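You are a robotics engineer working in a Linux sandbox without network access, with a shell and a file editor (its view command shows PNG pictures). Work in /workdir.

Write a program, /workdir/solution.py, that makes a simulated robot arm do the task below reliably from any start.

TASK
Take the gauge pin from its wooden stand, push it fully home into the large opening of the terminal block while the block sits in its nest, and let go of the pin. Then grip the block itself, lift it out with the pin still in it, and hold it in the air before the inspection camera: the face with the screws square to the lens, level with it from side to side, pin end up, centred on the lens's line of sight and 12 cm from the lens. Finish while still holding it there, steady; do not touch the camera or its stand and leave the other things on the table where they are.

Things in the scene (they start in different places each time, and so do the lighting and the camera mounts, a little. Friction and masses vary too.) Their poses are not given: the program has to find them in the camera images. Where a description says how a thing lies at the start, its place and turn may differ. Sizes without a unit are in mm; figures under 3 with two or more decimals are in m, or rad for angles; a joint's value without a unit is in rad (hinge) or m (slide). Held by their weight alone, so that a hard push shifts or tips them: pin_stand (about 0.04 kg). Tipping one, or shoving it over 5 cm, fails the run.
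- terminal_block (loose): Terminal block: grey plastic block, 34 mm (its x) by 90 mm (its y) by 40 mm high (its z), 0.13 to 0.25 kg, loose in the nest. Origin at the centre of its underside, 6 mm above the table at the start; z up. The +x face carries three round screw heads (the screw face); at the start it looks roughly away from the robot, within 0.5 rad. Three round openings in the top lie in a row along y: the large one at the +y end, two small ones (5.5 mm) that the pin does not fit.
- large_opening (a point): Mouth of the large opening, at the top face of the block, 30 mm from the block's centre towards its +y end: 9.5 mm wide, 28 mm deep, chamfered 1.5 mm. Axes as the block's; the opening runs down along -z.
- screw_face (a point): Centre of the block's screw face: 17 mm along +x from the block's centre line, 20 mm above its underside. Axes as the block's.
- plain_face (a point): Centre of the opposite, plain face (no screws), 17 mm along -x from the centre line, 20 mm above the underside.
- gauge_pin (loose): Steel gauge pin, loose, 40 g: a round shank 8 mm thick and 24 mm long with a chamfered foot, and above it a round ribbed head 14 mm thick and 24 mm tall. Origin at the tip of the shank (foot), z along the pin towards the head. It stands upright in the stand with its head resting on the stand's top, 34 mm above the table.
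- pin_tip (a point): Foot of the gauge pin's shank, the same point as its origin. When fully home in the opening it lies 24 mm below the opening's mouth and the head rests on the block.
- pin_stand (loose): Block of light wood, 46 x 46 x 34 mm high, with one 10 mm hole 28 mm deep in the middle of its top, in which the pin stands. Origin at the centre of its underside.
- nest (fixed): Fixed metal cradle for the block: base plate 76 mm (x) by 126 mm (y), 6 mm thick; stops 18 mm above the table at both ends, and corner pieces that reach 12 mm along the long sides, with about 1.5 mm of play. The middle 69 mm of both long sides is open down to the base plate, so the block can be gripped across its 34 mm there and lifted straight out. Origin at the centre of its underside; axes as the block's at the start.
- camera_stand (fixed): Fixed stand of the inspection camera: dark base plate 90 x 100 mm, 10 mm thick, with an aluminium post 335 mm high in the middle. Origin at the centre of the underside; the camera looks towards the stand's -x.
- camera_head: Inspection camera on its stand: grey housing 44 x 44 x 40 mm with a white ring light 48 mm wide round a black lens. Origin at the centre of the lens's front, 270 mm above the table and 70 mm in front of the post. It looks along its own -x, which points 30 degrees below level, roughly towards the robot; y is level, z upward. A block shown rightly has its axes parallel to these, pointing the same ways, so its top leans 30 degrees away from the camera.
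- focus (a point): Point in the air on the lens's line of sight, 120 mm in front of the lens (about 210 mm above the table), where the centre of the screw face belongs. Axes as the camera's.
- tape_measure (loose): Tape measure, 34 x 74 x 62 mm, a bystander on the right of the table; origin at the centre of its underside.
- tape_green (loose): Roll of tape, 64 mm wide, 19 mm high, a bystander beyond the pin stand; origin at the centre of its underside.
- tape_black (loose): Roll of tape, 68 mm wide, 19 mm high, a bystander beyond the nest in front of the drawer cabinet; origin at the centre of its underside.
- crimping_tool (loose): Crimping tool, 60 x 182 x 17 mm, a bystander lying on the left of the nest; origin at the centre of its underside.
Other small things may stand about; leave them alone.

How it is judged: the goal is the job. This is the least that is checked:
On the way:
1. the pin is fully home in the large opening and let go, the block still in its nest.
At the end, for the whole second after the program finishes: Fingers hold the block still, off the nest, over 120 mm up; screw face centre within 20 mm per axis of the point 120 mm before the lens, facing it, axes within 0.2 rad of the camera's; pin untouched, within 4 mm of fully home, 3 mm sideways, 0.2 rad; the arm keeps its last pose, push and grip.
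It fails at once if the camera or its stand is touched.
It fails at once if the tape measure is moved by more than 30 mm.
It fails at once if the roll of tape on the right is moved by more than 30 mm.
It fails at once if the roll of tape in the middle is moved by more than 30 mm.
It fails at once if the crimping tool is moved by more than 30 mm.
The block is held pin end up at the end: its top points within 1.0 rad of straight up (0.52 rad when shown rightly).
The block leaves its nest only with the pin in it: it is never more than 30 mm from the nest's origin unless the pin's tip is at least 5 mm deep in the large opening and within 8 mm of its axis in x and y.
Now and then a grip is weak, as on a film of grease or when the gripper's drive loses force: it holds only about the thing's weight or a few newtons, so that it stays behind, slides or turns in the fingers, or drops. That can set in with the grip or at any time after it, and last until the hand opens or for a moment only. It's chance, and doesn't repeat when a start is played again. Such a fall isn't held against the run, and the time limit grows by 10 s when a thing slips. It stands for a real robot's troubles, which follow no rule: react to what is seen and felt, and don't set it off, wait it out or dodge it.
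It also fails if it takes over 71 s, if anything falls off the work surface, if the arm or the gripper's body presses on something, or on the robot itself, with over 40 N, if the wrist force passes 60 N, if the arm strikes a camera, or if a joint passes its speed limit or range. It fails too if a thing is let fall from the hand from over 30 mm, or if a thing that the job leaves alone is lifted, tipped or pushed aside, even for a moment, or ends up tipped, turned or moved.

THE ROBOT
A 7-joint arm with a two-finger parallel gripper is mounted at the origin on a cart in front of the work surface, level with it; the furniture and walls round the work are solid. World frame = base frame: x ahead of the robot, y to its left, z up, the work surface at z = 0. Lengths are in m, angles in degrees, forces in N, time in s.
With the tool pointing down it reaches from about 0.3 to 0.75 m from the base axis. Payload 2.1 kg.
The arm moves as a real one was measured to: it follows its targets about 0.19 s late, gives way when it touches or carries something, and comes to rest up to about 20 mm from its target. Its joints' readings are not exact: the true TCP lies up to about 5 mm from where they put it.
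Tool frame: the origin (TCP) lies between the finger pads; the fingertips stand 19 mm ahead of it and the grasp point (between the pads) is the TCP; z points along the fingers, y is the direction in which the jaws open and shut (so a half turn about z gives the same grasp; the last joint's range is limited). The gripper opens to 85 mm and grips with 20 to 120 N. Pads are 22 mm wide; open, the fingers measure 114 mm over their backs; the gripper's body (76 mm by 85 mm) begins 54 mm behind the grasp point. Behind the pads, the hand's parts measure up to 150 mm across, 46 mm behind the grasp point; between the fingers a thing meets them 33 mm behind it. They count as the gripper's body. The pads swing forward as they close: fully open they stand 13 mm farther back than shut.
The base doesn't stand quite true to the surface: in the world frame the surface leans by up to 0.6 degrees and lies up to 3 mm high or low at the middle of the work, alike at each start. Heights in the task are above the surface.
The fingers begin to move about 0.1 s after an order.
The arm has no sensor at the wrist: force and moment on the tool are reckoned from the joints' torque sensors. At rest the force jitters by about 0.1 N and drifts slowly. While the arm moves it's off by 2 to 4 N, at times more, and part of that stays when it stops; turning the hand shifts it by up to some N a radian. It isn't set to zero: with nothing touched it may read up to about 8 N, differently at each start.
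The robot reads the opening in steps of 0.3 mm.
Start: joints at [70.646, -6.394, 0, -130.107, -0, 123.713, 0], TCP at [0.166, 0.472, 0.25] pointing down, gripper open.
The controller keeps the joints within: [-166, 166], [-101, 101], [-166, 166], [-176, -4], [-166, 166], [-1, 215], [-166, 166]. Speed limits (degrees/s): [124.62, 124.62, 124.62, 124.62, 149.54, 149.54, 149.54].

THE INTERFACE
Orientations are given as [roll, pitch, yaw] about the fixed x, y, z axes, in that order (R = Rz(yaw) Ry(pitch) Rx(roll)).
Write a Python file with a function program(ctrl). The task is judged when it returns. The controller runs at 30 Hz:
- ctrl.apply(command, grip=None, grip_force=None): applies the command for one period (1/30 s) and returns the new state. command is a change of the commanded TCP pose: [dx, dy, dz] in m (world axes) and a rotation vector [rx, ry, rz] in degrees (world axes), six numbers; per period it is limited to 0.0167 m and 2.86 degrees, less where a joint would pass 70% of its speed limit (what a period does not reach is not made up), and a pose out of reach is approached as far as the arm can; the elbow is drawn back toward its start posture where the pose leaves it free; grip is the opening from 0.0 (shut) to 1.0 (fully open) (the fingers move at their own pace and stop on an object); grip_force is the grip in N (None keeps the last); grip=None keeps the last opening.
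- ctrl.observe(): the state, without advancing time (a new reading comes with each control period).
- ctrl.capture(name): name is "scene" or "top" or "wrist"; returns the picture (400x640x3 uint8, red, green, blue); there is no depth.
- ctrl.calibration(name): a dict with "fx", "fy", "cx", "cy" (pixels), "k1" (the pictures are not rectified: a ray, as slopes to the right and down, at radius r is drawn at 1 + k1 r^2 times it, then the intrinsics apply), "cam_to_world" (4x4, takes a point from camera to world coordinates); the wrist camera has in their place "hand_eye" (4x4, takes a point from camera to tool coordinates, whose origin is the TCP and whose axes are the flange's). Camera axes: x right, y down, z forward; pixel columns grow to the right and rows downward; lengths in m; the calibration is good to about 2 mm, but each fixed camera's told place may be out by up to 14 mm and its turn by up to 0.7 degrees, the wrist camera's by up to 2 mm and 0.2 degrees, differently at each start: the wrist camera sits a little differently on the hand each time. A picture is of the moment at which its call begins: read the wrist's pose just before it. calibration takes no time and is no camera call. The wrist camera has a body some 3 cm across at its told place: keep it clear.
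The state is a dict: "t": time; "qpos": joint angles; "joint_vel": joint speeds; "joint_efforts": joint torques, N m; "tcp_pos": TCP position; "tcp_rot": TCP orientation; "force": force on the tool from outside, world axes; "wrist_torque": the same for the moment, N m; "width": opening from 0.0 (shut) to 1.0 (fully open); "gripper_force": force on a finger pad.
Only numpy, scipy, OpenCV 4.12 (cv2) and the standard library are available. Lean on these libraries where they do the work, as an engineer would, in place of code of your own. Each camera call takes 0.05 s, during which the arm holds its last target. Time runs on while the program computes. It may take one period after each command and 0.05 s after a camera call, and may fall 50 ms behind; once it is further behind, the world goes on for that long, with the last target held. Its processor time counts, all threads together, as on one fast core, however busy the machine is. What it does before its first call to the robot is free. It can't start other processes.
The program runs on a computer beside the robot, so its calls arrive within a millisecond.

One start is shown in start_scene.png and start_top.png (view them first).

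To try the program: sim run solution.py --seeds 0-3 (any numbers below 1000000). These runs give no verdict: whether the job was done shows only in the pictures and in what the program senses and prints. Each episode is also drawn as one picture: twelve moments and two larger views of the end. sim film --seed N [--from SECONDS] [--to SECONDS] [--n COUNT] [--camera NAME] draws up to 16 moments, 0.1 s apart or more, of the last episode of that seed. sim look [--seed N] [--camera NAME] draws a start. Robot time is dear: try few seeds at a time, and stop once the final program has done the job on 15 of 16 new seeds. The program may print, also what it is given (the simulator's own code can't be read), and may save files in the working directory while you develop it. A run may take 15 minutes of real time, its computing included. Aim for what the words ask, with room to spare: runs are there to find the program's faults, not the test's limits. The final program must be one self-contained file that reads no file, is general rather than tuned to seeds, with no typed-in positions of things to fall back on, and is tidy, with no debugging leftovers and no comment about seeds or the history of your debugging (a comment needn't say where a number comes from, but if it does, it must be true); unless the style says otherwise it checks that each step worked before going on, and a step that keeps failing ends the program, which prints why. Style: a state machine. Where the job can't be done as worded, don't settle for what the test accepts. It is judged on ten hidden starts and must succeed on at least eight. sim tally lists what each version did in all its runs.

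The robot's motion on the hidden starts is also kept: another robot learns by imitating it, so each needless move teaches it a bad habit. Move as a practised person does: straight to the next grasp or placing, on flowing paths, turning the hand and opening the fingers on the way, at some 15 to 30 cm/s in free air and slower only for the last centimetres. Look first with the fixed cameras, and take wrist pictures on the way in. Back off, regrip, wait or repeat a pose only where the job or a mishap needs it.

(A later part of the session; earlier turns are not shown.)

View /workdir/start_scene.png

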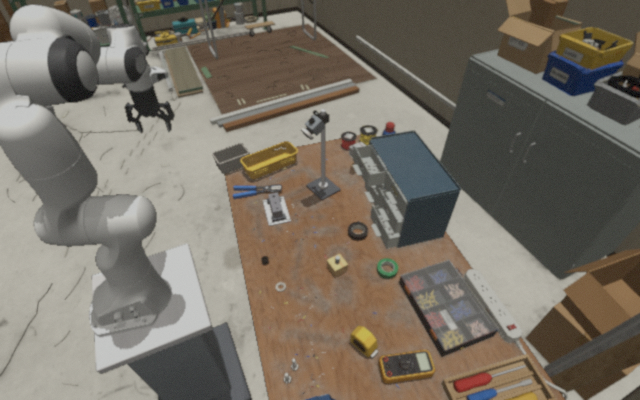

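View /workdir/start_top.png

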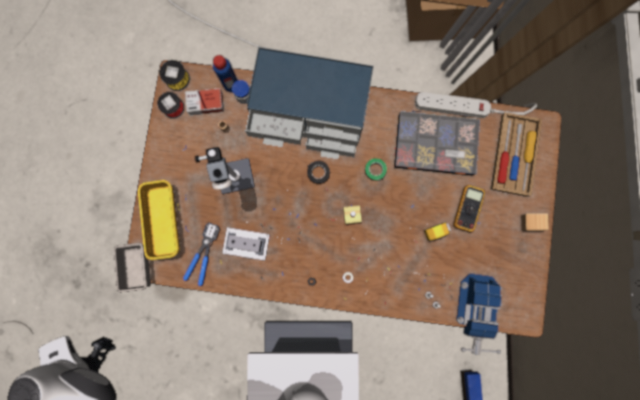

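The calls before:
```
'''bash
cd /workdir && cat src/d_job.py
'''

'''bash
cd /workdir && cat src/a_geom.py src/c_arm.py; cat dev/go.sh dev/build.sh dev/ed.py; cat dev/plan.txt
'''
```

```text


# ---------------------------------------------------------------- grips

def corner_depth(lean):
    """How far the lowest corner of a leaning fingertip lies below the pad point."""
    return (FINGERTIP - PAD_POINT) * np.cos(lean) + PAD_HALF * abs(np.sin(lean))


def pin_grip(lean):
    """The tool in the pin's axes, leaning about the jaws' axis, fingertips clear of the seat."""
    return shift(z=SHANK + 0.004 + corner_depth(lean)) @ turn("xy", (np.pi, lean)) @ shift(z=-PAD_POINT)


def block_grip(side, lean):
    """The tool in the block's axes, jaws across its width; a positive lean is away from the pin."""
    return (shift(y=0.003 + 0.03 * min(lean, 0), z=BLOCK_HEIGHT - 0.011) @ turn("x", lean)
            @ turn("xz", (np.pi, side * np.pi / 2)) @ shift(z=-PAD_POINT))


def lying_pin_grip(pin, side, lean):
    """The tool over a pin that lies on the table, leaning toward its head.

    What `lean` lacks of a quarter turn is the hand's lean once the pin is stood up.
    """
    heading = np.arctan2(pin[1, 2], pin[0, 2])
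    pad = carry(pin, (0, 0, 0.041)) + (corner_depth(lean) - 0.006) * UP
    return (shift(*pad) @ turn("xyz", (np.pi, lean, heading)) @ turn("z", (1 - side) * np.pi / 2)
            @ shift(z=-PAD_POINT))


def easiest(options, post):
    """Of {key: (tool poses, effort)}, the easiest that is clear of the camera and joint limits."""
    costs = {}
    for key, (tools, effort) in options.items():
        gap = min(clearance(tool, post) for tool in tools)
        costs[key] = effort + 150 * max(0.03 - gap, 0) + 400 * max(0.015 - gap, 0)
    best, least = None, np.inf
    for key in sorted(costs, key=costs.get):
        if costs[key] >= least:
            break
        tools = options[key][0]
        cost = costs[key] + 30 * max(0.2 - min(joint_margin(tools[0]), joint_margin(tools[-1])), 0)
        if cost < least:
            best, least = key, cost
    return best


def column_over(tool):
    return [shift(z=height) @ tool for height in (0, 0.025, 0.05)]


# ---------------------------------------------------------------- the job

class Job:
    """The state machine. Each state is a method that returns the next state."""

    MAX_VISITS = 5
    PIN_OPENING, BLOCK_OPENING = 0.040, 0.056
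    OVERTRAVEL = 0.008  # the push aims this far beyond home
    HOME = 0.010  # a stop this near to home, as reckoned from pictures, is the head on the block
    RETRY_OFFSETS = (0.0, 0.002, -0.002, 0.004, -0.004)

    def __init__(self, ctrl):
        self.arm = Arm(ctrl)
        self.nest = self.stand = self.post = self.bare_table = None
        self.block_in_nest = BLOCK_IN_NEST
        self.block_grip = self.pin_spin = self.pin_lean = None
        self.held = self.move = self.fallen_pin = self.fallen_block = None
        self.misses, self.last_glance = 0, -np.inf

    def run(self):
        state, visits = self.survey, {}
        while state:
            name = state.__name__
            visits[name] = visits.get(name, 0) + 1
            if visits[name] > self.MAX_VISITS:
                raise Failure(f"step {name} keeps failing")
            self.note(name)
            state = state()

    def note(self, text):
        print(f"{self.arm.time:5.1f} s  {text}")

    # ---- looking while moving

    def glance(self):
        """A wrist picture if one is due, else None."""
        if self.arm.time - self.last_glance < 0.3:
            return None
        self.last_glance = self.arm.time
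        return self.arm.look("wrist")

    def track(self, thing, view, solids=()):
        """Track a landmark; those not yet seen take over its correction of the top camera."""
        if not thing.track(view, solids):
            return False
        for other in (self.nest, self.stand, self.post):
            if not other.sightings:
                other.pose = shift(*(thing.pose - thing.first_guess)[:2, 3]) @ other.first_guess
        return True

    def track_block(self, view, solids=()):
        if self.fallen_block:
            return self.fallen_block.track(view, solids)
        self.nest.shape = FULL_NEST
        if not self.track(self.nest, view, solids):
            return False
        if norm((view.tool - self.nest.pose)[:3, 3]) < 0.14:
            block = Estimate(BLOCK, BLOCK_IN_NEST, [0.0007, 0.0003, 0, 0, 0, 0.01])
            play = twist_grid(span(0.0015, 0.0005))
            block.fit(view, self.nest.pose, [*solids, *NEST_STOPS.at(self.nest.pose)], play, need=0.6)
            if block.sightings:
                self.block_in_nest = block.pose
        return True

    def holds(self, width):
        """Whether the fingers stand on a thing of this width; the pads give a little."""
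        return -0.0065 < self.arm.opening - width < 0.004

    def grip_is_weak(self):
        """Whether the pads have lost force. The held thing's tracker is told of it."""
        weak = self.arm.pad_force < 0.5 * self.arm.grip_force
        self.held.felt_weak |= weak
        return weak

    def pin_is_gone(self):
        return (self.grip_is_weak() and not self.holds(HEAD_WIDTH)) or self.arm.opening < 0.004

    def block_pose(self):
        return self.fallen_block.pose if self.fallen_block else self.nest.pose @ self.block_in_nest

    def pin_home(self):
        return self.block_pose() @ PIN_IN_BLOCK

    def pin_tip(self):
        """The held pin's tip, measured from where it lies when home."""
        return (inv(self.pin_home()) @ self.arm.pose @ self.held.pose)[:3, 3]

    def insertion(self, height):
        """The tool pose that puts the held pin in line with the opening, `height` above home."""
        aside = self.RETRY_OFFSETS[self.misses]
        return self.pin_home() @ turn("z", self.pin_spin) @ shift(aside, 0, height) @ inv(self.held.pose)

    def off_line(self):
        """How far the held pin's tip lags beside the line it is aimed along."""
        return ((self.arm.pose - self.insertion(self.pin_tip()[2])) @ self.held.pose)[:2, 3]

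    @staticmethod
    def shows_pin(view, home, need=0.5):
        """Whether the picture shows the head of a pin that stands at `home`."""
        pin = Estimate(PIN_HEAD, np.eye(4), [0.001, 0.001, 0.0002, 0, 0, 0])
        return (pin.fit(view, home, tries=twist_grid(span(0.002, 0.001), span(0.002, 0.001))) or 0) >= need

    def showing(self):
        """The tool pose that shows the held block rightly."""
        return self.post.pose @ BLOCK_SHOWN @ inv(self.held.pose)

    def watch_held_block(self, view):
        block = view.tool @ self.held.pose
        self.track(self.post, view, BLOCK.at(block, 0.002))
        return self.held.track(view, [*PIN.at(block @ PIN_IN_BLOCK, 0.003), *NEST_STOPS.at(self.nest.pose)])

    def block_is_slipping(self):
        slid, turned = self.held.slip()
        return self.grip_is_weak() or not self.holds(BLOCK_WIDTH) or slid > 0.007 or turned > 0.15

    def choose_block_grip(self):
        block, shown, options = self.block_pose(), self.post.pose @ BLOCK_SHOWN, {}
        for side, lean in itertools.product((1, -1), np.arange(-2, 4) * 0.15):
            grip = block_grip(side, lean)
            turning = norm(twist_to(block @ grip, self.arm.pose)[3:])
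            options[side, lean] = [*column_over(block @ grip), shown @ grip], 3 * abs(lean) + 0.2 * turning
        self.block_grip = block_grip(*easiest(options, self.post.pose))

    # ---- the states of the job

    def survey(self):
        """Find the things with the top camera."""
        plan = Plan(self.arm.look("top"))

        def locate(name, shape, *search):
            pose, score = plan.find(*search)
            if score < 0.45:
                raise Failure(f"the top camera does not show the {name}")
            rough = Estimate(shape, pose, [0.003, 0.003, 0, 0, 0, 0.05])
            rough.fit(plan.view, need=0.4)
            return Landmark(shape, rough.pose)

        self.nest = locate("nest", FULL_NEST, nest_pattern, 0.09, span(0.6, 0.1), plan.in_reach)
        self.stand = locate("pin stand", STAND, stand_pattern, 0.051, span(0.7, 0.175), plan.in_reach)
        self.post = locate("camera stand", POST, post_pattern, 0.099, 0.25 + span(0.6, 0.075),
                           plan.distance_from(self.nest.pose) > 0.085)
        self.bare_table = cv2.dilate(cv2.blur(plan.layer(0.007)["grey"], (5, 5)), np.ones((9, 9))) < 0.5
        return self.choose_grips

    def choose_grips(self):
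        """Upright grips with the least turning, unless the inspection camera is in the way."""
        self.choose_block_grip()
        options = {}
        for spin, lean in itertools.product(yaw_of(self.block_grip) + span(1.6, 0.4), span(0.45, 0.15)):
            tool = self.pin_home() @ turn("z", spin) @ pin_grip(lean)
            between = norm(twist_to(tool, self.block_pose() @ self.block_grip)[3:])
            options[spin, lean] = column_over(tool), 2 * abs(lean) + between
        self.pin_spin, self.pin_lean = easiest(options, self.post.pose)
        return self.fetch_pin

    def fetch_pin(self):
        """Go to the pin in its stand, looking on the way, and grip its head."""
        arm = self.arm
        bearing = np.arctan2(self.stand.pose[1, 3], self.stand.pose[0, 3])
        yaw = np.clip(yaw_of(self.block_pose()) + self.pin_spin, bearing - 2.4, bearing + 2.4)
        grip = pin_grip(self.pin_lean)

        def pin():
            return self.stand.pose @ PIN_IN_STAND @ turn("z", yaw - yaw_of(self.stand.pose))

        away = twist_to(arm.pose, pin() @ grip)
        move = Move(arm, pin() @ grip, self.post.pose, drop=0.04 * (norm(away[:2]) > 0.012),
                    arch=np.clip(away[2] - 0.09, 0, 0.05), creep=0.004)
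        seen, deadline = False, arm.time + move.times[-1] + 2.0
        while not move.arrived(0.002):
            view = self.glance()
            if view:
                seen |= self.track(self.stand, view)
                if move.left > 0.1:
                    self.track_block(view)
            if move.left < 0.2:
                arm.grip = self.PIN_OPENING
            if not seen and arm.time > deadline:
                raise Failure("the wrist camera does not find the pin in its stand")
            move.step(pin() @ grip, pace=float(seen or move.left > 0.08))
        if not self.grip_pin(pin()):
            return self.find_pin
        return self.lift_pin

    def grip_pin(self, pin):
        self.arm.squeeze(60)
        self.held = Held(PIN, inv(self.arm.pose) @ pin, swing=0.075 if pin[2, 2] > 0.9 else 0.6)
        self.misses = 0
        firm = self.holds(HEAD_WIDTH) and not self.grip_is_weak()
        if not firm:
            self.note("no firm grip on the pin's head")
        return firm

    def lift_pin(self):
        """Begin one flowing move that runs from here to the bottom of the opening."""
        self.move = Move(self.arm, self.insertion(-self.OVERTRAVEL), self.post.pose, rise=0.038,
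                         drop=0.044, arch=0.008, creep=0.036, creep_speed=0.035)
        while self.move.length - self.move.left < 0.055 and not self.pin_is_gone():
            if self.grip_is_weak() and self.move.barely_begun():
                self.note("the grip on the pin gave way")
                self.move.turn_back()
                return self.find_pin
            self.move.step()
        return self.carry_pin

    def carry_pin(self):
        """Bring the pin's tip into line just above the opening."""
        arm, move, seen, deadline, off_line = self.arm, self.move, False, np.inf, []
        free_force, free_trim = arm.force, arm.trim
        while True:
            if self.pin_is_gone():
                self.note("the pin slipped from the fingers")
                move.halt()
                return self.find_pin
            to_mouth = move.left - self.OVERTRAVEL - SHANK
            view = self.glance() if to_mouth > 0.006 or not seen else None
            if view:
                self.held.track(view, STAND.at(self.stand.pose, 0)[:1])
                found = self.track_block(view, PIN.at(view.tool @ self.held.pose, 0.003))
                seen |= found and to_mouth < 0.08
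            if to_mouth > 0.03:
                free_force, free_trim = arm.force, arm.trim
            elif (arm.force - free_force)[2] > 12:
                self.note("the pin touched down early")
                arm.relax(free_trim)
                return self.back_off
            off_line.append(self.off_line())
            if to_mouth < 0.006:
                deadline = min(deadline, arm.time + 2.0)
                heading_for = 2 * off_line[-1] - off_line[-5:][0]
                lined_up = max(norm(off_line[-1]), norm(heading_for)) < 0.0016
                if seen and (lined_up or arm.time > deadline):
                    return self.push_pin_home
                if arm.time > deadline:
                    raise Failure("the wrist camera does not find the block in its nest")
            move.step(self.insertion(-self.OVERTRAVEL), pace=float(to_mouth >= 0.006))

    def push_pin_home(self):
        """Go on down until something resists: it must be the head on the block."""
        arm, move = self.arm, self.move
        free_force, free_trim = arm.force, arm.trim
        while move.overtime < 0.7:
            height, push = self.pin_tip()[2], (arm.force - free_force)[2]
            if push > (7 if height < self.HOME else 14):
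                break
            if push < 2:
                free_trim = arm.trim
            move.step(self.insertion(-self.OVERTRAVEL), pace=1.0 if height > 0.013 else 0.55)
        arm.relax(free_trim)
        if self.pin_is_gone():
            self.note("the pin slipped from the fingers")
            return self.find_pin
        if self.pin_tip()[2] < self.HOME:
            return self.release_pin
        self.note("the pin stopped short of home")
        return self.back_off

    def back_off(self):
        """Lift the pin clear of the opening for another try; aim a little aside if it was on its line."""
        self.misses += int(norm(self.off_line()) < 0.002)
        if self.misses == len(self.RETRY_OFFSETS):
            raise Failure("the pin does not go into the opening")
        lift = shift(z=SHANK + 0.010 - min(self.pin_tip()[2], SHANK))
        Move(self.arm, lift @ self.arm.target).finish()
        self.move = Move(self.arm, self.insertion(-self.OVERTRAVEL), creep=0.05, creep_speed=0.025)
        return self.carry_pin

    def release_pin(self):
        self.arm.open(self.BLOCK_OPENING, enough=0.028)
        return self.fetch_block

    def fetch_block(self):
        """Bring the open fingers past the pin to the block's middle and grip it."""
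        arm, block_seen, pin_seen = self.arm, False, False
        goal = self.block_pose() @ self.block_grip
        offset = twist_to(goal, arm.target)
        if norm(offset[:2]) < 0.006:
            move = Move(arm, goal, creep=0.003)
        elif offset[2] > -0.04:
            move = Move(arm, goal, rise=0.005 * (norm(offset[3:]) > 0.2), drop=0.017, arch=0.003, creep=0.003)
        else:
            move = Move(arm, goal, drop=0.035, arch=0.003, creep=0.003)
        while not move.arrived(0.002) or (not (block_seen and pin_seen) and move.overtime < 0.7):
            view = self.glance()
            if view:
                block_seen |= self.track_block(view, PIN.at(self.pin_home(), 0.003))
                pin_seen |= self.shows_pin(view, self.pin_home())
            move.step(self.block_pose() @ self.block_grip)
        if not block_seen:
            self.note("the block is not where it was")
            return self.find_block
        if not pin_seen:
            self.note("the pin is not in the block")
            return self.find_pin
        arm.squeeze(90)
        self.held = Held(BLOCK, inv(arm.pose) @ self.block_pose(), swing=0.5)
        if self.block_is_slipping():
            self.note("no firm grip on the block")
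            return self.find_block
        return self.show_block

    def show_block(self):
        """Lift the block out and bring it before the lens, watching both on the way."""
        low = (self.arm.pose @ self.held.pose)[2, 3] < 0.03
        move = Move(self.arm, self.showing(), self.post.pose, rise=0.02 * low)
        while not move.arrived(0.002):
            view = self.glance()
            if view:
                self.watch_held_block(view)
            if self.block_is_slipping():
                self.note("the grip on the block gave way")
                if low and move.barely_begun():
                    move.turn_back()
                    return self.find_block
                move.halt()
                return self.check_grip
            move.step(self.showing())
        return self.hold_steady

    def hold_steady(self):
        """Come to rest and check the result in fresh pictures."""
        arm, before, pin_seen, block_seen = self.arm, self.held.pose, False, False
        for _ in range(2):
            arm.come_to_rest()
            view = arm.look("wrist")
            block_seen |= self.watch_held_block(view)
            pin_seen |= self.shows_pin(view, view.tool @ self.held.pose @ PIN_IN_BLOCK)
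        if self.block_is_slipping():
            return self.check_grip
        error, creep = twist_to(self.showing(), arm.pose), twist_to(self.held.pose, before)
        if norm(error[:3]) > 0.005 or norm(error[3:]) > 0.04 or norm(creep[:3]) > 0.0015:
            return self.show_block
        for seen, what in ((block_seen, "block"), (pin_seen, "pin"), (self.post.sightings, "lens")):
            if not seen:
                raise Failure(f"holding the pose, but the wrist camera cannot confirm the {what}")
        self.note(f"done: block within {1000 * norm(error[:3]):.1f} mm and {norm(error[3:]):.3f} rad "
                  "of its pose before the lens, as measured")
        return None

    # ---- the states after a mishap

    def overlook(self, place):
        """Rise, with the hand upright, to where the wrist camera has a wide view of a place."""
        options = {}
        for height, back in itertools.product((0.16, 0.12), (0, 0.04, 0.08, 0.12)):
            tool = (shift(*(np.array([place[0], place[1], height]) - back * self.post.pose[:3, 0]))
                    @ turn("xz", (np.pi, yaw_of(self.arm.pose))) @ shift(x=0.03))
            options[height, back] = [tool], 5 * back - 5 * height
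        goal = options[easiest(options, self.post.pose)][0][0]
        rise = max(0.095 - self.arm.pose[2, 3], 0)
        Move(self.arm, goal, self.post.pose, rise=rise, arch=0.0).finish()
        return self.arm.look("wrist")

    def on_table(self, pose):
        """A pose found on a level map, set down on the table's measured plane."""
        return shift(z=-carry(inv(self.nest.pose), pose[:3, 3])[2]) @ pose

    def spot(self, view, pattern, size, step):
        """The best place of a pattern in a wrist picture, or None."""
        plan = Plan(view, view.eye[:2], (0.25, 0.25), step)
        ground = np.dstack([plan.x, plan.y, np.zeros_like(plan.x)])[::4, ::4]
        seen = view.sees(ground.reshape(-1, 3)).reshape(ground.shape[:2]).astype(np.uint8)
        pose, score = plan.find(pattern, size, span(3.0, 0.25), cv2.resize(seen, plan.x.shape[::-1]))
        return self.on_table(pose) if score > 0.5 else None

    def pin_whereabouts(self, view):
        """The state that deals with the pin where this picture shows it, or None."""
        self.stand.loosen([0.003, 0.003, 0, 0, 0, 0.05])
        if self.track(self.stand, view) and self.shows_pin(view, self.stand.pose @ PIN_IN_STAND, 0.7):
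            return self.choose_grips
        if self.track_block(view) and self.shows_pin(view, self.pin_home(), 0.7):
            return self.release_pin
        place = self.spot(view, lying_pin_pattern, 0.034, 0.002)
        if place is None:
            return None
        guesses = [place @ turn("z", end + yaw) @ PIN_LYING for end in (0, np.pi) for yaw in span(0.15, 0.075)]
        self.fallen_pin = search(view, PIN, guesses, 0.006)
        return self.pick_up_pin if self.fallen_pin else None

    def find_pin(self):
        """Look for a lost pin: from here, then from higher up, then with the top camera."""
        arm = self.arm
        arm.open(self.PIN_OPENING, enough=0.035)
        state = self.pin_whereabouts(arm.look("wrist")) or self.pin_whereabouts(self.overlook(arm.pose[:3, 3]))
        if state:
            return state
        plan = Plan(arm.look("top"))
        place, score = plan.find(lying_pin_pattern, 0.036, span(3.0, 0.25), self.bare_table & plan.in_reach)
        if score < 0.4:
            place = max((self.stand.pose, self.nest.pose), key=lambda pose: norm((pose - arm.pose)[:2, 3]))
        return self.pin_whereabouts(self.overlook(place[:3, 3])) or self.find_pin

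    def pick_up_pin(self):
        """Grip the lying pin's head aslant, and choose how to stand it in the opening."""
        arm, pin = self.arm, self.fallen_pin
        things = [*BLOCK.at(self.block_pose()), *STAND.at(self.stand.pose)[:1]]

        def crowding(tool):
            return 200 * max(0.005 - body_gap(tool, things), 0)

        options = {}
        for side, lean in itertools.product((1, -1), (0.78, 0.65, 0.52)):
            tool = lying_pin_grip(pin.pose, side, lean)
            options[side, lean] = column_over(tool), crowding(tool) - side - lean
        grip = easiest(options, self.post.pose)
        goal = lying_pin_grip(pin.pose, *grip)
        if joint_margin(goal) < 0.05 or clearance(goal, self.post.pose) < 0.005 or body_gap(goal, things) < -0.01:
            raise Failure("the pin lies where the hand cannot take it")
        arm.grip = 0.034
        move = Move(arm, goal, self.post.pose, drop=0.05, arch=0.03, creep=0.01)
        last_seen = arm.time
        while not move.arrived(0.001):
            view = self.glance()
            if view:
                pin.loosen([0.002, 0.002, 0, 0, 0, 0.03])
                if pin.track(view) or move.left > 0.08:
                    last_seen = arm.time
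            if arm.time - last_seen > 1.0 or norm(arm.error[:3]) > 0.008 + 0.2 * move.left:
                self.note("the way to the pin is blocked, or it has rolled on")
                move.halt()
                return self.find_pin
            move.step(lying_pin_grip(pin.pose, *grip))
        about_own_axis = turn("z", yaw_of(inv(pin.pose) @ arm.pose))
        if not self.grip_pin(pin.pose @ about_own_axis):
            return self.find_pin
        self.held.loosen([0.0015, 0, 0.0015, 0, 0.03, 0])
        options = {}
        for spin in span(3.0, 0.25):
            tool = self.pin_home() @ turn("z", spin) @ inv(self.held.pose)
            between = norm(twist_to(tool, self.block_pose() @ self.block_grip)[3:])
            leaning_out = -tool[:2, 2] @ unit(tool[:2, 3])
            options[spin] = column_over(tool), between + 2 * leaning_out + crowding(tool)
        self.pin_spin = easiest(options, self.post.pose)
        return self.lift_pin

    def check_grip(self):
        """The grip on the block gave way: see what is left of it."""
        self.watch_held_block(self.arm.look("wrist"))
        if not self.holds(BLOCK_WIDTH):
            return self.find_block
        return self.put_block_back if self.block_is_slipping() else self.show_block

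    def put_block_back(self):
        """Set a badly held block down in its nest, to grip it afresh."""
        arm = self.arm
        self.fallen_block, self.nest.shape = None, NEST

        def goal():
            return self.nest.pose @ BLOCK_IN_NEST @ shift(z=-0.002) @ inv(self.held.pose)

        aside = norm((goal() - arm.target)[:2, 3]) > 0.003
        move = Move(arm, goal(), self.post.pose if aside else None, drop=0.025 * aside, arch=0.005,
                    creep=0.016, creep_speed=0.025)
        free_force, free_trim = arm.force, arm.trim
        while move.overtime < 0 and (arm.force - free_force)[2] < 8:
            if not self.holds(BLOCK_WIDTH):
                move.halt()
                return self.find_block
            view = self.glance()
            if view:
                self.watch_held_block(view)
                self.track(self.nest, view, BLOCK.at(view.tool @ self.held.pose, 0.003))
            if move.left > 0.02:
                free_force, free_trim = arm.force, arm.trim
            move.step(goal())
        arm.relax(free_trim)
        return self.find_block

    def block_is_nested(self, view):
        self.fallen_block = None
        return self.track_block(view, PIN.at(self.pin_home(), 0.003)) and self.shows_pin(view, self.pin_home(), 0.6)

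    def find_block(self):
        """Look for a lost block: in its nest, askew on the nest's stops, or on the table."""
        arm = self.arm
        arm.open(self.BLOCK_OPENING, enough=0.050)
        if self.block_is_nested(arm.look("wrist")):
            return self.fetch_block
        view = self.overlook(arm.pose[:3, 3])
        if self.block_is_nested(view):
            return self.fetch_block
        rests = [shift(z=0.018)] + [shift(z=0.012) @ turn(axis, sign * tilt)
                                    for axis, tilt in (("x", 0.15), ("y", 0.35)) for sign in (1, -1)]
        guesses = [self.nest.pose @ turn("z", yaw) @ rest for yaw in span(0.3, 0.1) for rest in rests]
        place = self.spot(view, block_pattern, 0.075, 0.003)
        if place is not None:
            guesses += [place @ turn("z", yaw) for yaw in span(0.3, 0.075)]
        block = search(view, BLOCK, guesses, 0.03)
        for end in (0, np.pi) if block else ():
            if self.shows_pin(view, block.pose @ turn("z", end) @ PIN_IN_BLOCK):
                block.pose = block.pose @ turn("z", end)
                self.fallen_block = block
                self.choose_block_grip()
                Move(arm, shift(z=0.06) @ block.pose @ self.block_grip, self.post.pose).finish()
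                return self.fetch_block
        raise Failure("the block fell and is not seen upright with the pin in it")


def program(ctrl):
    try:
        Job(ctrl).run()
    except Failure as failure:
        print("Stopped:", failure)
```

```text
"""Seat the gauge pin in the terminal block, then show the block to the inspection camera.

The top camera gives rough poses. Edge models fitted to wrist pictures refine them while
the arm moves, and follow what the fingers hold. `Job` is the state machine.
Units: m, rad, s, N. Poses are 4x4 matrices; a twist is (shift, rotation vector).
"""
import copy
import itertools

import cv2
import numpy as np
from numpy.linalg import inv, norm
from scipy.interpolate import BSpline
from scipy.spatial.distance import cdist
from scipy.spatial.transform import Rotation


class Failure(Exception):
    """The job cannot go on; the message says why."""


# ---------------------------------------------------------------- geometry

UP = np.array([0.0, 0.0, 1.0])


def shift(x=0.0, y=0.0, z=0.0):
    pose = np.eye(4)
    pose[:3, 3] = x, y, z
    return pose


def turn(axes, angles):
    pose = np.eye(4)
    pose[:3, :3] = Rotation.from_euler(axes, angles).as_matrix()
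    return pose


def carry(pose, points):
    return np.asarray(points) @ pose[:3, :3].T + pose[:3, 3]


def moved(pose, twist):
    """The pose shifted, and turned about its own origin, along its parent's axes."""
    result = pose.copy()
    result[:3, 3] += twist[:3]
    result[:3, :3] = cv2.Rodrigues(np.asarray(twist[3:], float))[0] @ pose[:3, :3]
    return result


def twist_to(goal, pose):
    rotation = Rotation.from_matrix(goal[:3, :3] @ pose[:3, :3].T)
    return np.r_[goal[:3, 3] - pose[:3, 3], rotation.as_rotvec()]


def yaw_of(pose):
    return np.arctan2(pose[1, 0], pose[0, 0])


def unit(vectors):
    return vectors / np.maximum(norm(vectors, axis=-1, keepdims=True), 1e-12)


def ease(share):
    share = np.clip(share, 0, 1)
    return share * share * (3 - 2 * share)


def span(half, step):
    count = round(half / step)
    return np.arange(-count, count + 1) * step


def twist_grid(x=0, y=0, z=0, rx=0, ry=0, rz=0):
    return np.stack(np.meshgrid(x, y, z, rx, ry, rz), -1).reshape(-1, 6).astype(float)


# ---------------------------------------------------------------- the things

FULL_OPENING, FINGERTIP, PAD_HALF = 0.085, 0.019, 0.011
PAD_POINT = 0.009  # the middle of the part of the pads that grips, ahead of the TCP
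SHANK, PIN_LENGTH, HEAD_WIDTH = 0.024, 0.048, 0.014
BLOCK_WIDTH, BLOCK_HEIGHT, OPENING_Y = 0.034, 0.040, 0.030
PIN_IN_STAND = shift(z=0.034 - SHANK)
PIN_IN_BLOCK = shift(y=OPENING_Y, z=BLOCK_HEIGHT - SHANK)
PIN_LYING = shift(x=-SHANK, z=HEAD_WIDTH / 2) @ turn("y", np.pi / 2)
BLOCK_IN_NEST = shift(z=0.006)
LENS_ON_POST = shift(x=-0.070, z=0.270) @ turn("y", -np.pi / 6)
BLOCK_SHOWN = LENS_ON_POST @ shift(x=-0.120 - BLOCK_WIDTH / 2, z=-BLOCK_HEIGHT / 2)


def box(half_x, half_y, bottom, top):
    return np.array([[-half_x, -half_y, bottom], [half_x, half_y, top]])


def line(start, end, step=0.003):
    """Samples of a straight edge. An edge sample is a row (point, tangent)."""
    start, along = np.array(start), np.subtract(end, start)
    shares = np.linspace(0, 1, max(round(norm(along) / step), 2) + 1)[1:-1, None]
    return np.hstack([start + shares * along, np.tile(unit(along), (len(shares), 1))])


def circle(radius, z, count):
    angle = np.linspace(0, 2 * np.pi, count, endpoint=False)
    cos, sin = np.cos(angle), np.sin(angle)
    return np.c_[radius * cos, radius * sin, np.full(count, z), -sin, cos, np.zeros(count)]


def corners(half_x, half_y):
    return [(half_x, half_y), (-half_x, half_y), (-half_x, -half_y), (half_x, -half_y)]


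def rectangle(half_x, half_y, z, step=0.003):
    ends = corners(half_x, half_y)
    return np.vstack([line((*ends[i - 1], z), (*ends[i], z), step) for i in range(4)])


def box_edges(half_x, half_y, height, step=0.003):
    return np.vstack([rectangle(half_x, half_y, z, step) for z in (0, height)]
                     + [line((*c, 0), (*c, height), step) for c in corners(half_x, half_y)])


def placed(pose, edges):
    return np.hstack([carry(pose, edges[:, :3]), edges[:, 3:] @ pose[:3, :3].T])


def rod_outline(eye, radius, bottom, top, below=0.0, above=0.0):
    """Outline of a cylinder round the z axis; rods of radius `below` and `above` join its ends."""
    side = unit(np.array([-eye[1], eye[0]]))
    step = max(0.003, (top - bottom) / 30)
    parts = [line((*s, bottom), (*s, top), step) for s in (radius * side, -radius * side)]
    for z, cap_seen, joined in ((bottom, eye[2] < bottom, below), (top, eye[2] > top, above)):
        rim = circle(radius, z, 36)
        wall_seen = rim[:, :2] @ eye[:2] > radius ** 2
        parts.append(rim[(wall_seen != cap_seen) & (abs(rim[:, :2] @ side) >= joined)])
    return np.vstack(parts)


class Shape:
    """A thing's look: sharp edges, cylinders about its z axis, and boxes that block sight."""

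    def __init__(self, edges=(), rods=(), solids=()):
        self.edges, self.rods, self.solids = list(edges), rods, solids

    def outline(self, eye):
        return np.vstack(self.edges + [rod_outline(eye, *rod) for rod in self.rods])

    def at(self, pose, margin=0.001):
        return [(pose, solid + [[-margin], [margin]]) for solid in self.solids]


# Sizes as they look in a picture: chamfers and rounded edges pull an outline in a little.
PIN = Shape(rods=[(0.0039, 0.003, SHANK - 0.003, 0, 0.007), (0.0068, 0.0248, 0.0473, 0.0045)],
            solids=[box(0.0025, 0.0025, 0.002, SHANK), box(0.0048, 0.0048, SHANK, PIN_LENGTH)])
PIN_HEAD = Shape(rods=[(0.0068, 0.0248, 0.0473)])
STAND = Shape([box_edges(0.023, 0.023, 0.034)], [(0.0068, 0.0348, 0.0573)],
              [box(0.023, 0.023, 0, 0.034), box(0.0048, 0.0048, 0.034, 0.058)])
NEST = Shape([box_edges(0.0378, 0.0627, 0.006, 0.004)], solids=[box(0.038, 0.063, 0, 0.006)])
NEST_STOPS = Shape(solids=[box(0.025, 0.010, 0, 0.018) + [0, y, 0] for y in (-0.045, 0.045)])
BLOCK = Shape([box_edges(0.017, 0.045, BLOCK_HEIGHT)], solids=[box(0.017, 0.045, 0, BLOCK_HEIGHT)])
FULL_NEST = Shape([*NEST.edges, placed(BLOCK_IN_NEST, BLOCK.edges[0])],
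                  solids=[*NEST.solids, *NEST_STOPS.solids, box(0.017, 0.045, 0.006, 0.046)])
POST = Shape([box_edges(0.045, 0.050, 0.010, 0.004),
              placed(LENS_ON_POST @ turn("y", np.pi / 2), circle(0.024, 0.004, 40))],
             [(0.008, 0.03, 0.26, 0.016, 0.016)],
             [box(0.045, 0.050, 0, 0.010), box(0.005, 0.005, 0.010, 0.335)])


# ---------------------------------------------------------------- the arm

PERIOD, LAG = 1 / 30, 0.205
CRUISE, TURN_RATE, ACCELERATION = 0.27, 1.1, 0.6
LINKS = [shift(x=a) @ turn("x", quarter * np.pi / 2) @ shift(z=d) for a, d, quarter in
         [(0, 0.333, 0), (0, 0, -1), (0, 0.316, 1), (0.0825, 0, 1), (-0.0825, 0.384, -1),
          (0, 0, 1), (0.088, 0, 1)]]
WRIST_TO_TCP = 0.2614
JOINT_SPEED = 0.45 * np.radians([124.62] * 4 + [149.54] * 3)
JOINT_RANGE = np.radians([[-166, -101, -166, -176, -166, -1, -166],
                          [166, 101, 166, -4, 166, 215, 166]])

# Balls (x, y, z, radius) that wrap the hand and its load, in tool axes, and the camera on its post.
HAND_BALLS = np.array(
    [(0, 0, -z, 0.045) for z in np.arange(0.07, 0.21, 0.02)]
    + [(0, 0, -z, 0.050) for z in np.arange(0.22, 0.32, 0.02)]
    + [(0, y, -0.046, 0.032) for y in (-0.04, 0.04)]
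    + [(0.058, 0.038, -0.172, 0.028), (0.038, 0.058, -0.172, 0.028),
       (-0.082, 0, -0.123, 0.028), (-0.060, 0, -0.140, 0.025)])
LOAD_BALLS = np.array([(x, 0, 0.018, 0.030) for x in (-0.03, 0.03)])
POST_BALLS = np.array(
    [(0, 0, z, 0.012) for z in np.arange(0.02, 0.30, 0.02)]
    + [(0, 0, 0.315, 0.026), (0, 0.035, 0.315, 0.013)]
    + [(*carry(LENS_ON_POST, (0.005, y, z)), 0.009) for y, z in circle(0.018, 0, 10)[:, :2]]
    + [(*carry(LENS_ON_POST, (x, y, z)), 0.019)
       for x in (0.028, 0.050) for y, z in corners(0.011, 0.011)])


def kinematics(joints):
    """The TCP's pose and Jacobian."""
    pose, frames = np.eye(4), []
    for link, cos, sin in zip(LINKS, np.cos(joints), np.sin(joints)):
        pose = pose @ link @ [[cos, -sin, 0, 0], [sin, cos, 0, 0], [0, 0, 1, 0], [0, 0, 0, 1]]
        frames.append(pose)
    pose = pose @ shift(z=WRIST_TO_TCP)
    axes, origins = np.array(frames)[:, :3, 2], np.array(frames)[:, :3, 3]
    return pose, np.vstack([np.cross(axes, pose[:3, 3] - origins).T, axes.T])


def joints_for(tool):
    """Joint angles that give a tool pose with the elbow upright, or None out of reach."""
    bearing = np.arctan2(tool[1, 3], tool[0, 3])
    last = (bearing - yaw_of(tool) + np.pi) % (2 * np.pi) - np.pi
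    joints, free = np.array([bearing, 0.2, 0, -2.2, 0, 2.4, last]), [0, 1, 3, 4, 5, 6]
    for _ in range(20):
        pose, jacobian = kinematics(joints)
        error = twist_to(tool, pose)
        if norm(error) < 2e-3:
            return joints
        step = np.linalg.lstsq(jacobian[:, free], error, rcond=1e-3)[0]
        joints[free] += step * min(1, 0.4 / abs(step).max())
    return None


def joint_margin(tool):
    joints = joints_for(tool)
    if joints is None:
        return -1.0
    return min((joints - JOINT_RANGE[0]).min(), (JOINT_RANGE[1] - joints).min())


def clearance(tool, post):
    """Least gap between the hand or the wrist and the inspection camera or its post."""
    wrist, axis = carry(tool, (0, 0, -WRIST_TO_TCP)), tool[:3, 2]
    inward = -unit(wrist * [1, 1, 0])
    hinge = wrist + 0.088 * unit(inward - axis * (inward @ axis))
    right = np.cross(UP, inward)
    forearm = [hinge + a * right + b * (inward + 0.5 * UP) for a in (0, 0.06) for b in (0, 0.08)]
    balls = np.vstack([HAND_BALLS, LOAD_BALLS])
    centres = np.vstack([carry(tool, balls[:, :3]), (wrist + hinge) / 2, *forearm])
    radii = np.r_[balls[:, 3], [0.062] * 5]
    return (cdist(centres, carry(post, POST_BALLS[:, :3])) - radii[:, None] - POST_BALLS[:, 3]).min()


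def body_gap(tool, solids):
    """Least gap between the hand's body and any of the (pose, box) solids."""
    gaps = []
    for pose, bounds in solids:
        centres = carry(inv(pose) @ tool, HAND_BALLS[:, :3])
        gaps.append(norm(centres - np.clip(centres, *bounds), axis=1) - HAND_BALLS[:, 3])
    return np.min(gaps)


def hand_solids(tool, opening):
    """Boxes round the palm and then the fingers, which the wrist camera cannot see through."""
    half, solids = opening / 2 - 0.001, [box(0.022, 0.08, -0.09, -0.065)]
    for finger in ([[-0.012, half, -0.03], [0.012, half + 0.010, FINGERTIP - 0.001]],
                   [[-0.014, half, -0.04], [0.014, half + 0.020, 0.002]],
                   [[-0.020, half, -0.08], [0.020, half + 0.050, -0.022]]):
        solids += [np.sort(np.array(finger) * [1, side, 1], axis=0) for side in (1, -1)]
    return [(tool, solid) for solid in solids]


class Arm:
    """Makes the soft arm follow planned poses in spite of its joints' friction and sag."""

    TOOL_STIFFNESS = np.diag([316, 316, 316, 6, 6, 6])
    JOINT_STIFFNESS = np.diag([94, 43, 99, 21, 46, 72, 9])
    FRICTION = np.array([0.7, 0.8, 0.4, 0.5, 0.95, 1.3, 0.2])
    DRAG = np.array([3.0, 9.5, 3.0, 3.0, 0.0, 0.0, 0.0])
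    ERROR_CAP = np.array([0.0022] * 3 + [0.011] * 3)
    P_GAIN, I_GAIN, D_GAIN = 0.8, 5.8, 0.045

    def __init__(self, ctrl):
        self.ctrl = ctrl
        self.read(ctrl.observe())
        self.target = self.command = self.pose
        self.plans = [(self.time, self.pose)]
        self.friction, self.trim, self.error = np.zeros(7), np.zeros(6), np.zeros(6)
        self.grip, self.grip_force = FULL_OPENING, None

    def read(self, state):
        self.time, self.force = state["t"], np.array(state["force"])
        self.joints, self.joint_rates = np.radians([state["qpos"], state["joint_vel"]])
        self.pose = shift(*state["tcp_pos"]) @ turn("xyz", np.radians(state["tcp_rot"]))
        self.opening, self.pad_force = state["width"] * FULL_OPENING, state["gripper_force"]

    def look(self, camera):
        self.read(self.ctrl.observe())
        picture, calibration = self.ctrl.capture(camera), self.ctrl.calibration(camera)
        if camera != "wrist":
            return View(picture, calibration)
        return View(picture, calibration, self.pose, hand_solids(self.pose, self.opening))

    def due(self):
        """The planned pose that the lagging arm should have reached by now."""
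        then = self.time - LAG
        while len(self.plans) > 2 and self.plans[1][0] <= then:
            self.plans.pop(0)
        (early, first), (late, second) = self.plans[:2]
        share = np.clip((then - early) / max(late - early, 1e-6), 0, 1)
        return moved(first, share * twist_to(second, first))

    def tick(self, target=None, firmness=1.0):
        """One control period. Less `firmness` lets the arm yield to what it touches."""
        self.read(self.ctrl.observe())
        target = self.target if target is None else target
        elapsed = max(self.time - self.plans[-1][0], PERIOD)
        self.plans.append((self.time, target))
        error, velocity = twist_to(self.due(), self.pose), twist_to(target, self.target) / elapsed
        feedback = self.P_GAIN * error + self.D_GAIN * (error - self.error) / elapsed
        self.error = error
        gain = self.I_GAIN * firmness / (1 + (norm(velocity[:3]) / 0.06) ** 2)
        capped = np.clip(error, -self.ERROR_CAP, self.ERROR_CAP)
        self.trim = self.trim + gain * PERIOD * (0.8 * capped + 0.2 * error)

        jacobian = kinematics(self.joints)[1]
        rates = self.joint_rates + np.linalg.pinv(jacobian) @ (velocity - jacobian @ self.joint_rates)
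        sliding = -np.expm1(-abs(rates) * elapsed / 0.002)
        self.friction += sliding * (self.FRICTION * np.sign(rates) - self.friction)
        stiffness = jacobian.T @ self.TOOL_STIFFNESS @ jacobian + self.JOINT_STIFFNESS
        offset = (jacobian @ np.linalg.solve(stiffness, self.friction + self.DRAG * rates)
                  + self.trim + np.clip(feedback, -3 * self.ERROR_CAP, 3 * self.ERROR_CAP))
        step = twist_to(moved(target, offset), self.command)
        step /= max(1, norm(step[:3]) / 0.015, norm(step[3:]) / 0.047)
        self.target, self.command = target, moved(self.command, step)
        self.read(self.ctrl.apply(np.r_[step[:3], np.degrees(step[3:])],
                                  grip=self.grip / FULL_OPENING, grip_force=self.grip_force))

    def relax(self, trim):
        """Stop pressing: stay where the arm is, with the trim it had before it touched."""
        self.target, self.trim = self.pose, trim
        self.plans = [(self.time, self.pose)]

    def come_to_rest(self):
        places = [self.pose[:3, 3]]
        while len(places) < 6 or (norm(places[-1] - places[-5]) > 0.0002 and len(places) < 30):
            self.tick(firmness=0.0)
            places.append(self.pose[:3, 3])

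    def squeeze(self, force):
        """Shut the fingers until they stop."""
        self.grip, self.grip_force = 0.0, force
        openings = []
        while len(openings) < 9 or (np.ptp(openings[-3:]) > 0.0004 and len(openings) < 60):
            self.tick(firmness=0.0)
            openings.append(self.opening)

    def open(self, opening, enough):
        """Order an opening and wait only until the fingers are `enough` apart."""
        self.grip, deadline = opening, self.time + 2.0
        while self.opening < enough:
            if self.time > deadline:
                raise Failure("the fingers do not open")
            self.tick(firmness=0.0)


class Move:
    """A flowing move: straight up by `rise`, over, and straight down by `drop`.

    Given the pose of the camera's `post`, the path bows away from it as far as needed. The
    last `creep` is taken at `creep_speed`. The goal may be corrected on the way.
    """

    def __init__(self, arm, goal, post=None, rise=0.0, drop=0.0, arch=0.02, creep=0.0, creep_speed=0.04):
        self.arm, self.start, self.goal = arm, arm.target, goal
        self.rise, self.drop, self.arch = rise, drop, arch
        self.swing = self.swing_in_range()
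        self.tilt = twist_to(turn("z", -self.swing) @ goal, self.start) * [0, 0, 0, 1, 1, 1]
        self.lay_path(np.zeros(3) if post is None else self.bow_round(post))
        self.time_path(creep, creep_speed)
        self.clock, self.pace, self.left, self.last_time = 0.0, 1.0, self.length, None
        self.correction = np.zeros((2, 6))

    def swing_in_range(self):
        """The hand's turn about the vertical, the way round that the last joint allows."""
        bearings = [np.arctan2(pose[1, 3], pose[0, 3]) for pose in (self.start, self.goal)]
        wrists = [(yaw_of(pose) - bearing + np.pi) % (2 * np.pi)
                  for pose, bearing in zip((self.start, self.goal), bearings)]
        return wrists[1] - wrists[0] + bearings[1] - bearings[0]

    def bow_round(self, post):
        wanted = min(0.06, clearance(self.start, post), clearance(self.goal, post)) - 0.004
        merits = {}
        for bow in np.arange(0, 0.25, 0.03):
            self.lay_path(-bow * post[:3, 0])
            gap = min(clearance(self.pose_at(arc), post) for arc in np.linspace(0, self.length, 24))
            merits[bow] = min(gap, wanted) - 0.05 * bow
            if gap > wanted:
                break
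        return -max(merits, key=merits.get) * post[:3, 0]

    def lay_path(self, bow):
        start, end, arch = self.start[:3, 3], self.goal[:3, 3], self.arch
        up = [start + h * UP for h in ((0, self.rise / 2, 1.5 * self.rise + arch) if self.rise else (0,))]
        down = [end + h * UP for h in ((1.5 * self.drop + arch, self.drop / 2, 0) if self.drop else (0,))]
        middle = (up[-1] + down[0]) / 2 + bow
        nearest = min(0.38, norm(start[:2]), norm(end[:2]))
        middle[:2] *= max(1, nearest / norm(middle[:2]))
        guides = np.array([*up, middle, *down])
        knots = np.r_[0, 0, np.linspace(0, 1, len(guides) - 1), 1, 1]
        self.points = BSpline(knots, guides, 2)(np.linspace(0, 1, 240))
        self.arcs = np.r_[0, np.cumsum(norm(np.diff(self.points, axis=0), axis=1) + 1e-7)]
        self.length = self.arcs[-1]

    def turned(self, arc):
        return ease((arc - self.rise) / max(0.9 * (self.length - self.rise - self.drop), 1e-5))

    def pose_at(self, arc):
        share = self.turned(arc)
        pose = moved(moved(self.start, share * self.tilt), [0, 0, 0, 0, 0, share * self.swing])
        pose[:3, 3] = [np.interp(arc, self.arcs, axis) for axis in self.points.T]
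        return pose

    def joint_bound_speed(self):
        """Along the path, the speed at which the busiest joint reaches its allowance."""
        arcs, joints = np.linspace(0, self.length, 30), [self.arm.joints]
        for arc in arcs:
            pose, jacobian = kinematics(joints[-1])
            elbow_pull = 0.15 * (joints[0] - joints[-1]) * np.eye(7)[2]
            twist = twist_to(self.pose_at(arc), pose) - jacobian @ elbow_pull
            joints.append(joints[-1] + elbow_pull + np.linalg.pinv(jacobian) @ twist)
        need = abs(np.gradient(joints[1:], arcs, axis=0) / JOINT_SPEED).max(1)
        return 1 / np.clip(np.interp(self.arcs, arcs, need), 1, 12)

    def time_path(self, creep, creep_speed):
        heading = unit(np.gradient(self.points, axis=0))
        bend = norm(np.gradient(heading, self.arcs, axis=0), axis=1)
        turning = np.gradient(self.turned(self.arcs), self.arcs) * np.hypot(self.swing, norm(self.tilt))
        speed = np.minimum.reduce([np.full_like(bend, CRUISE), np.sqrt(ACCELERATION / (bend + 1e-6)),
                                   TURN_RATE / (abs(turning) + 1e-6), self.joint_bound_speed(),
                                   creep_speed + 2.2 * np.maximum(self.length - creep - self.arcs, 0)])
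        speed[[0, -1]] = 0
        reserve = 2 * ACCELERATION * self.arcs
        squared = np.minimum.accumulate(speed ** 2 - reserve) + reserve
        squared = np.minimum.accumulate((squared + reserve)[::-1])[::-1] - reserve
        speed = np.sqrt(np.maximum(squared, 1e-12))
        self.times = np.r_[0, np.cumsum(2 * np.diff(self.arcs) / (speed[1:] + speed[:-1]))]

    @property
    def overtime(self):
        """Time since the lagging arm was due at the goal; negative on the way."""
        return self.clock - self.times[-1] - LAG

    def arrived(self, tolerance):
        return self.overtime > 1.5 or (self.overtime > 0 and norm(self.arm.error[:3]) < tolerance)

    def step(self, goal=None, pace=1.0):
        now = self.arm.ctrl.observe()["t"]
        elapsed = PERIOD if self.last_time is None else min(now - self.last_time, 3 * PERIOD)
        pace *= np.clip(2 - norm(self.arm.error[3:]) / 0.025, 0.3, 1)  # ease off if the wrist lags
        self.pace += np.clip(pace - self.pace, -4 * elapsed, 4 * elapsed)
        self.clock, self.last_time = self.clock + self.pace * elapsed, now
        arc = np.interp(self.clock, self.times, self.arcs)
        self.left = self.length - arc
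        if goal is not None and arc >= self.rise:
            blend = -np.expm1(-elapsed / 0.1)
            self.correction[0] += blend * (twist_to(goal, self.goal) - self.correction[0])
            self.correction[1] += blend * (self.correction[0] - self.correction[1])
        self.arm.tick(moved(self.pose_at(arc), self.correction[1]))

    def finish(self):
        while self.overtime < 0:
            self.step()

    def barely_begun(self):
        return norm((self.arm.pose - self.start)[:3, 3]) < 0.006

    def turn_back(self):
        self.arm.relax(self.arm.trim)
        Move(self.arm, self.start).finish()

    def halt(self):
        while self.pace > 0:
            self.step(pace=0.0)
cd /workdir; sh dev/build.sh; [ -n "$2" ] && cat dev/$2 >> dev/run.py; sim run dev/run.py --seeds $1 > dev/out.txt; grep -v -e "printed:" -e "drawn" -e " s  \(survey\|lift_pin\|fetch_pin\|hold_steady\|choose_grips\|carry_pin\|push_pin_home\|release_pin\)$" dev/out.txt | sed 's/peaks (forces.*limit)//; s/of its pose before.*//; s/, [0-9.]* s of it while the program computed//' | tr -s ' ' | awk '/^seed/{printf "\n"} {printf "%s |",$0}'; echo
cd /workdir; cat src/*.py > solution.py; cat solution.py dev/tail.py > dev/run.py
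def sub(f,a,b):
    f='/workdir/src/'+{'a':'a_geom','b':'b_vision','c':'c_arm','d':'d_job'}[f]+'.py'
    s=open(f).read(); assert s.count(a)==1,(s.count(a),a); open(f,'w').write(s.replace(a,b))
def between(f,a,b,new):
    f='/workdir/src/'+{'a':'a_geom','b':'b_vision','c':'c_arm','d':'d_job'}[f]+'.py'
    s=open(f).read(); i=s.index(a); j=s.index(b,i); open(f,'w').write(s[:i]+new+s[j:])
{440414:('lift_pin',.15,.4,0),423694:('show_block',.15,.4,0),434052:('carry_pin',.85,.3,19),411121:('carry_pin',.3,.3,19),409814:('show_block',.72,.3,40),413797:('carry_pin',.6,.3,19)}
```

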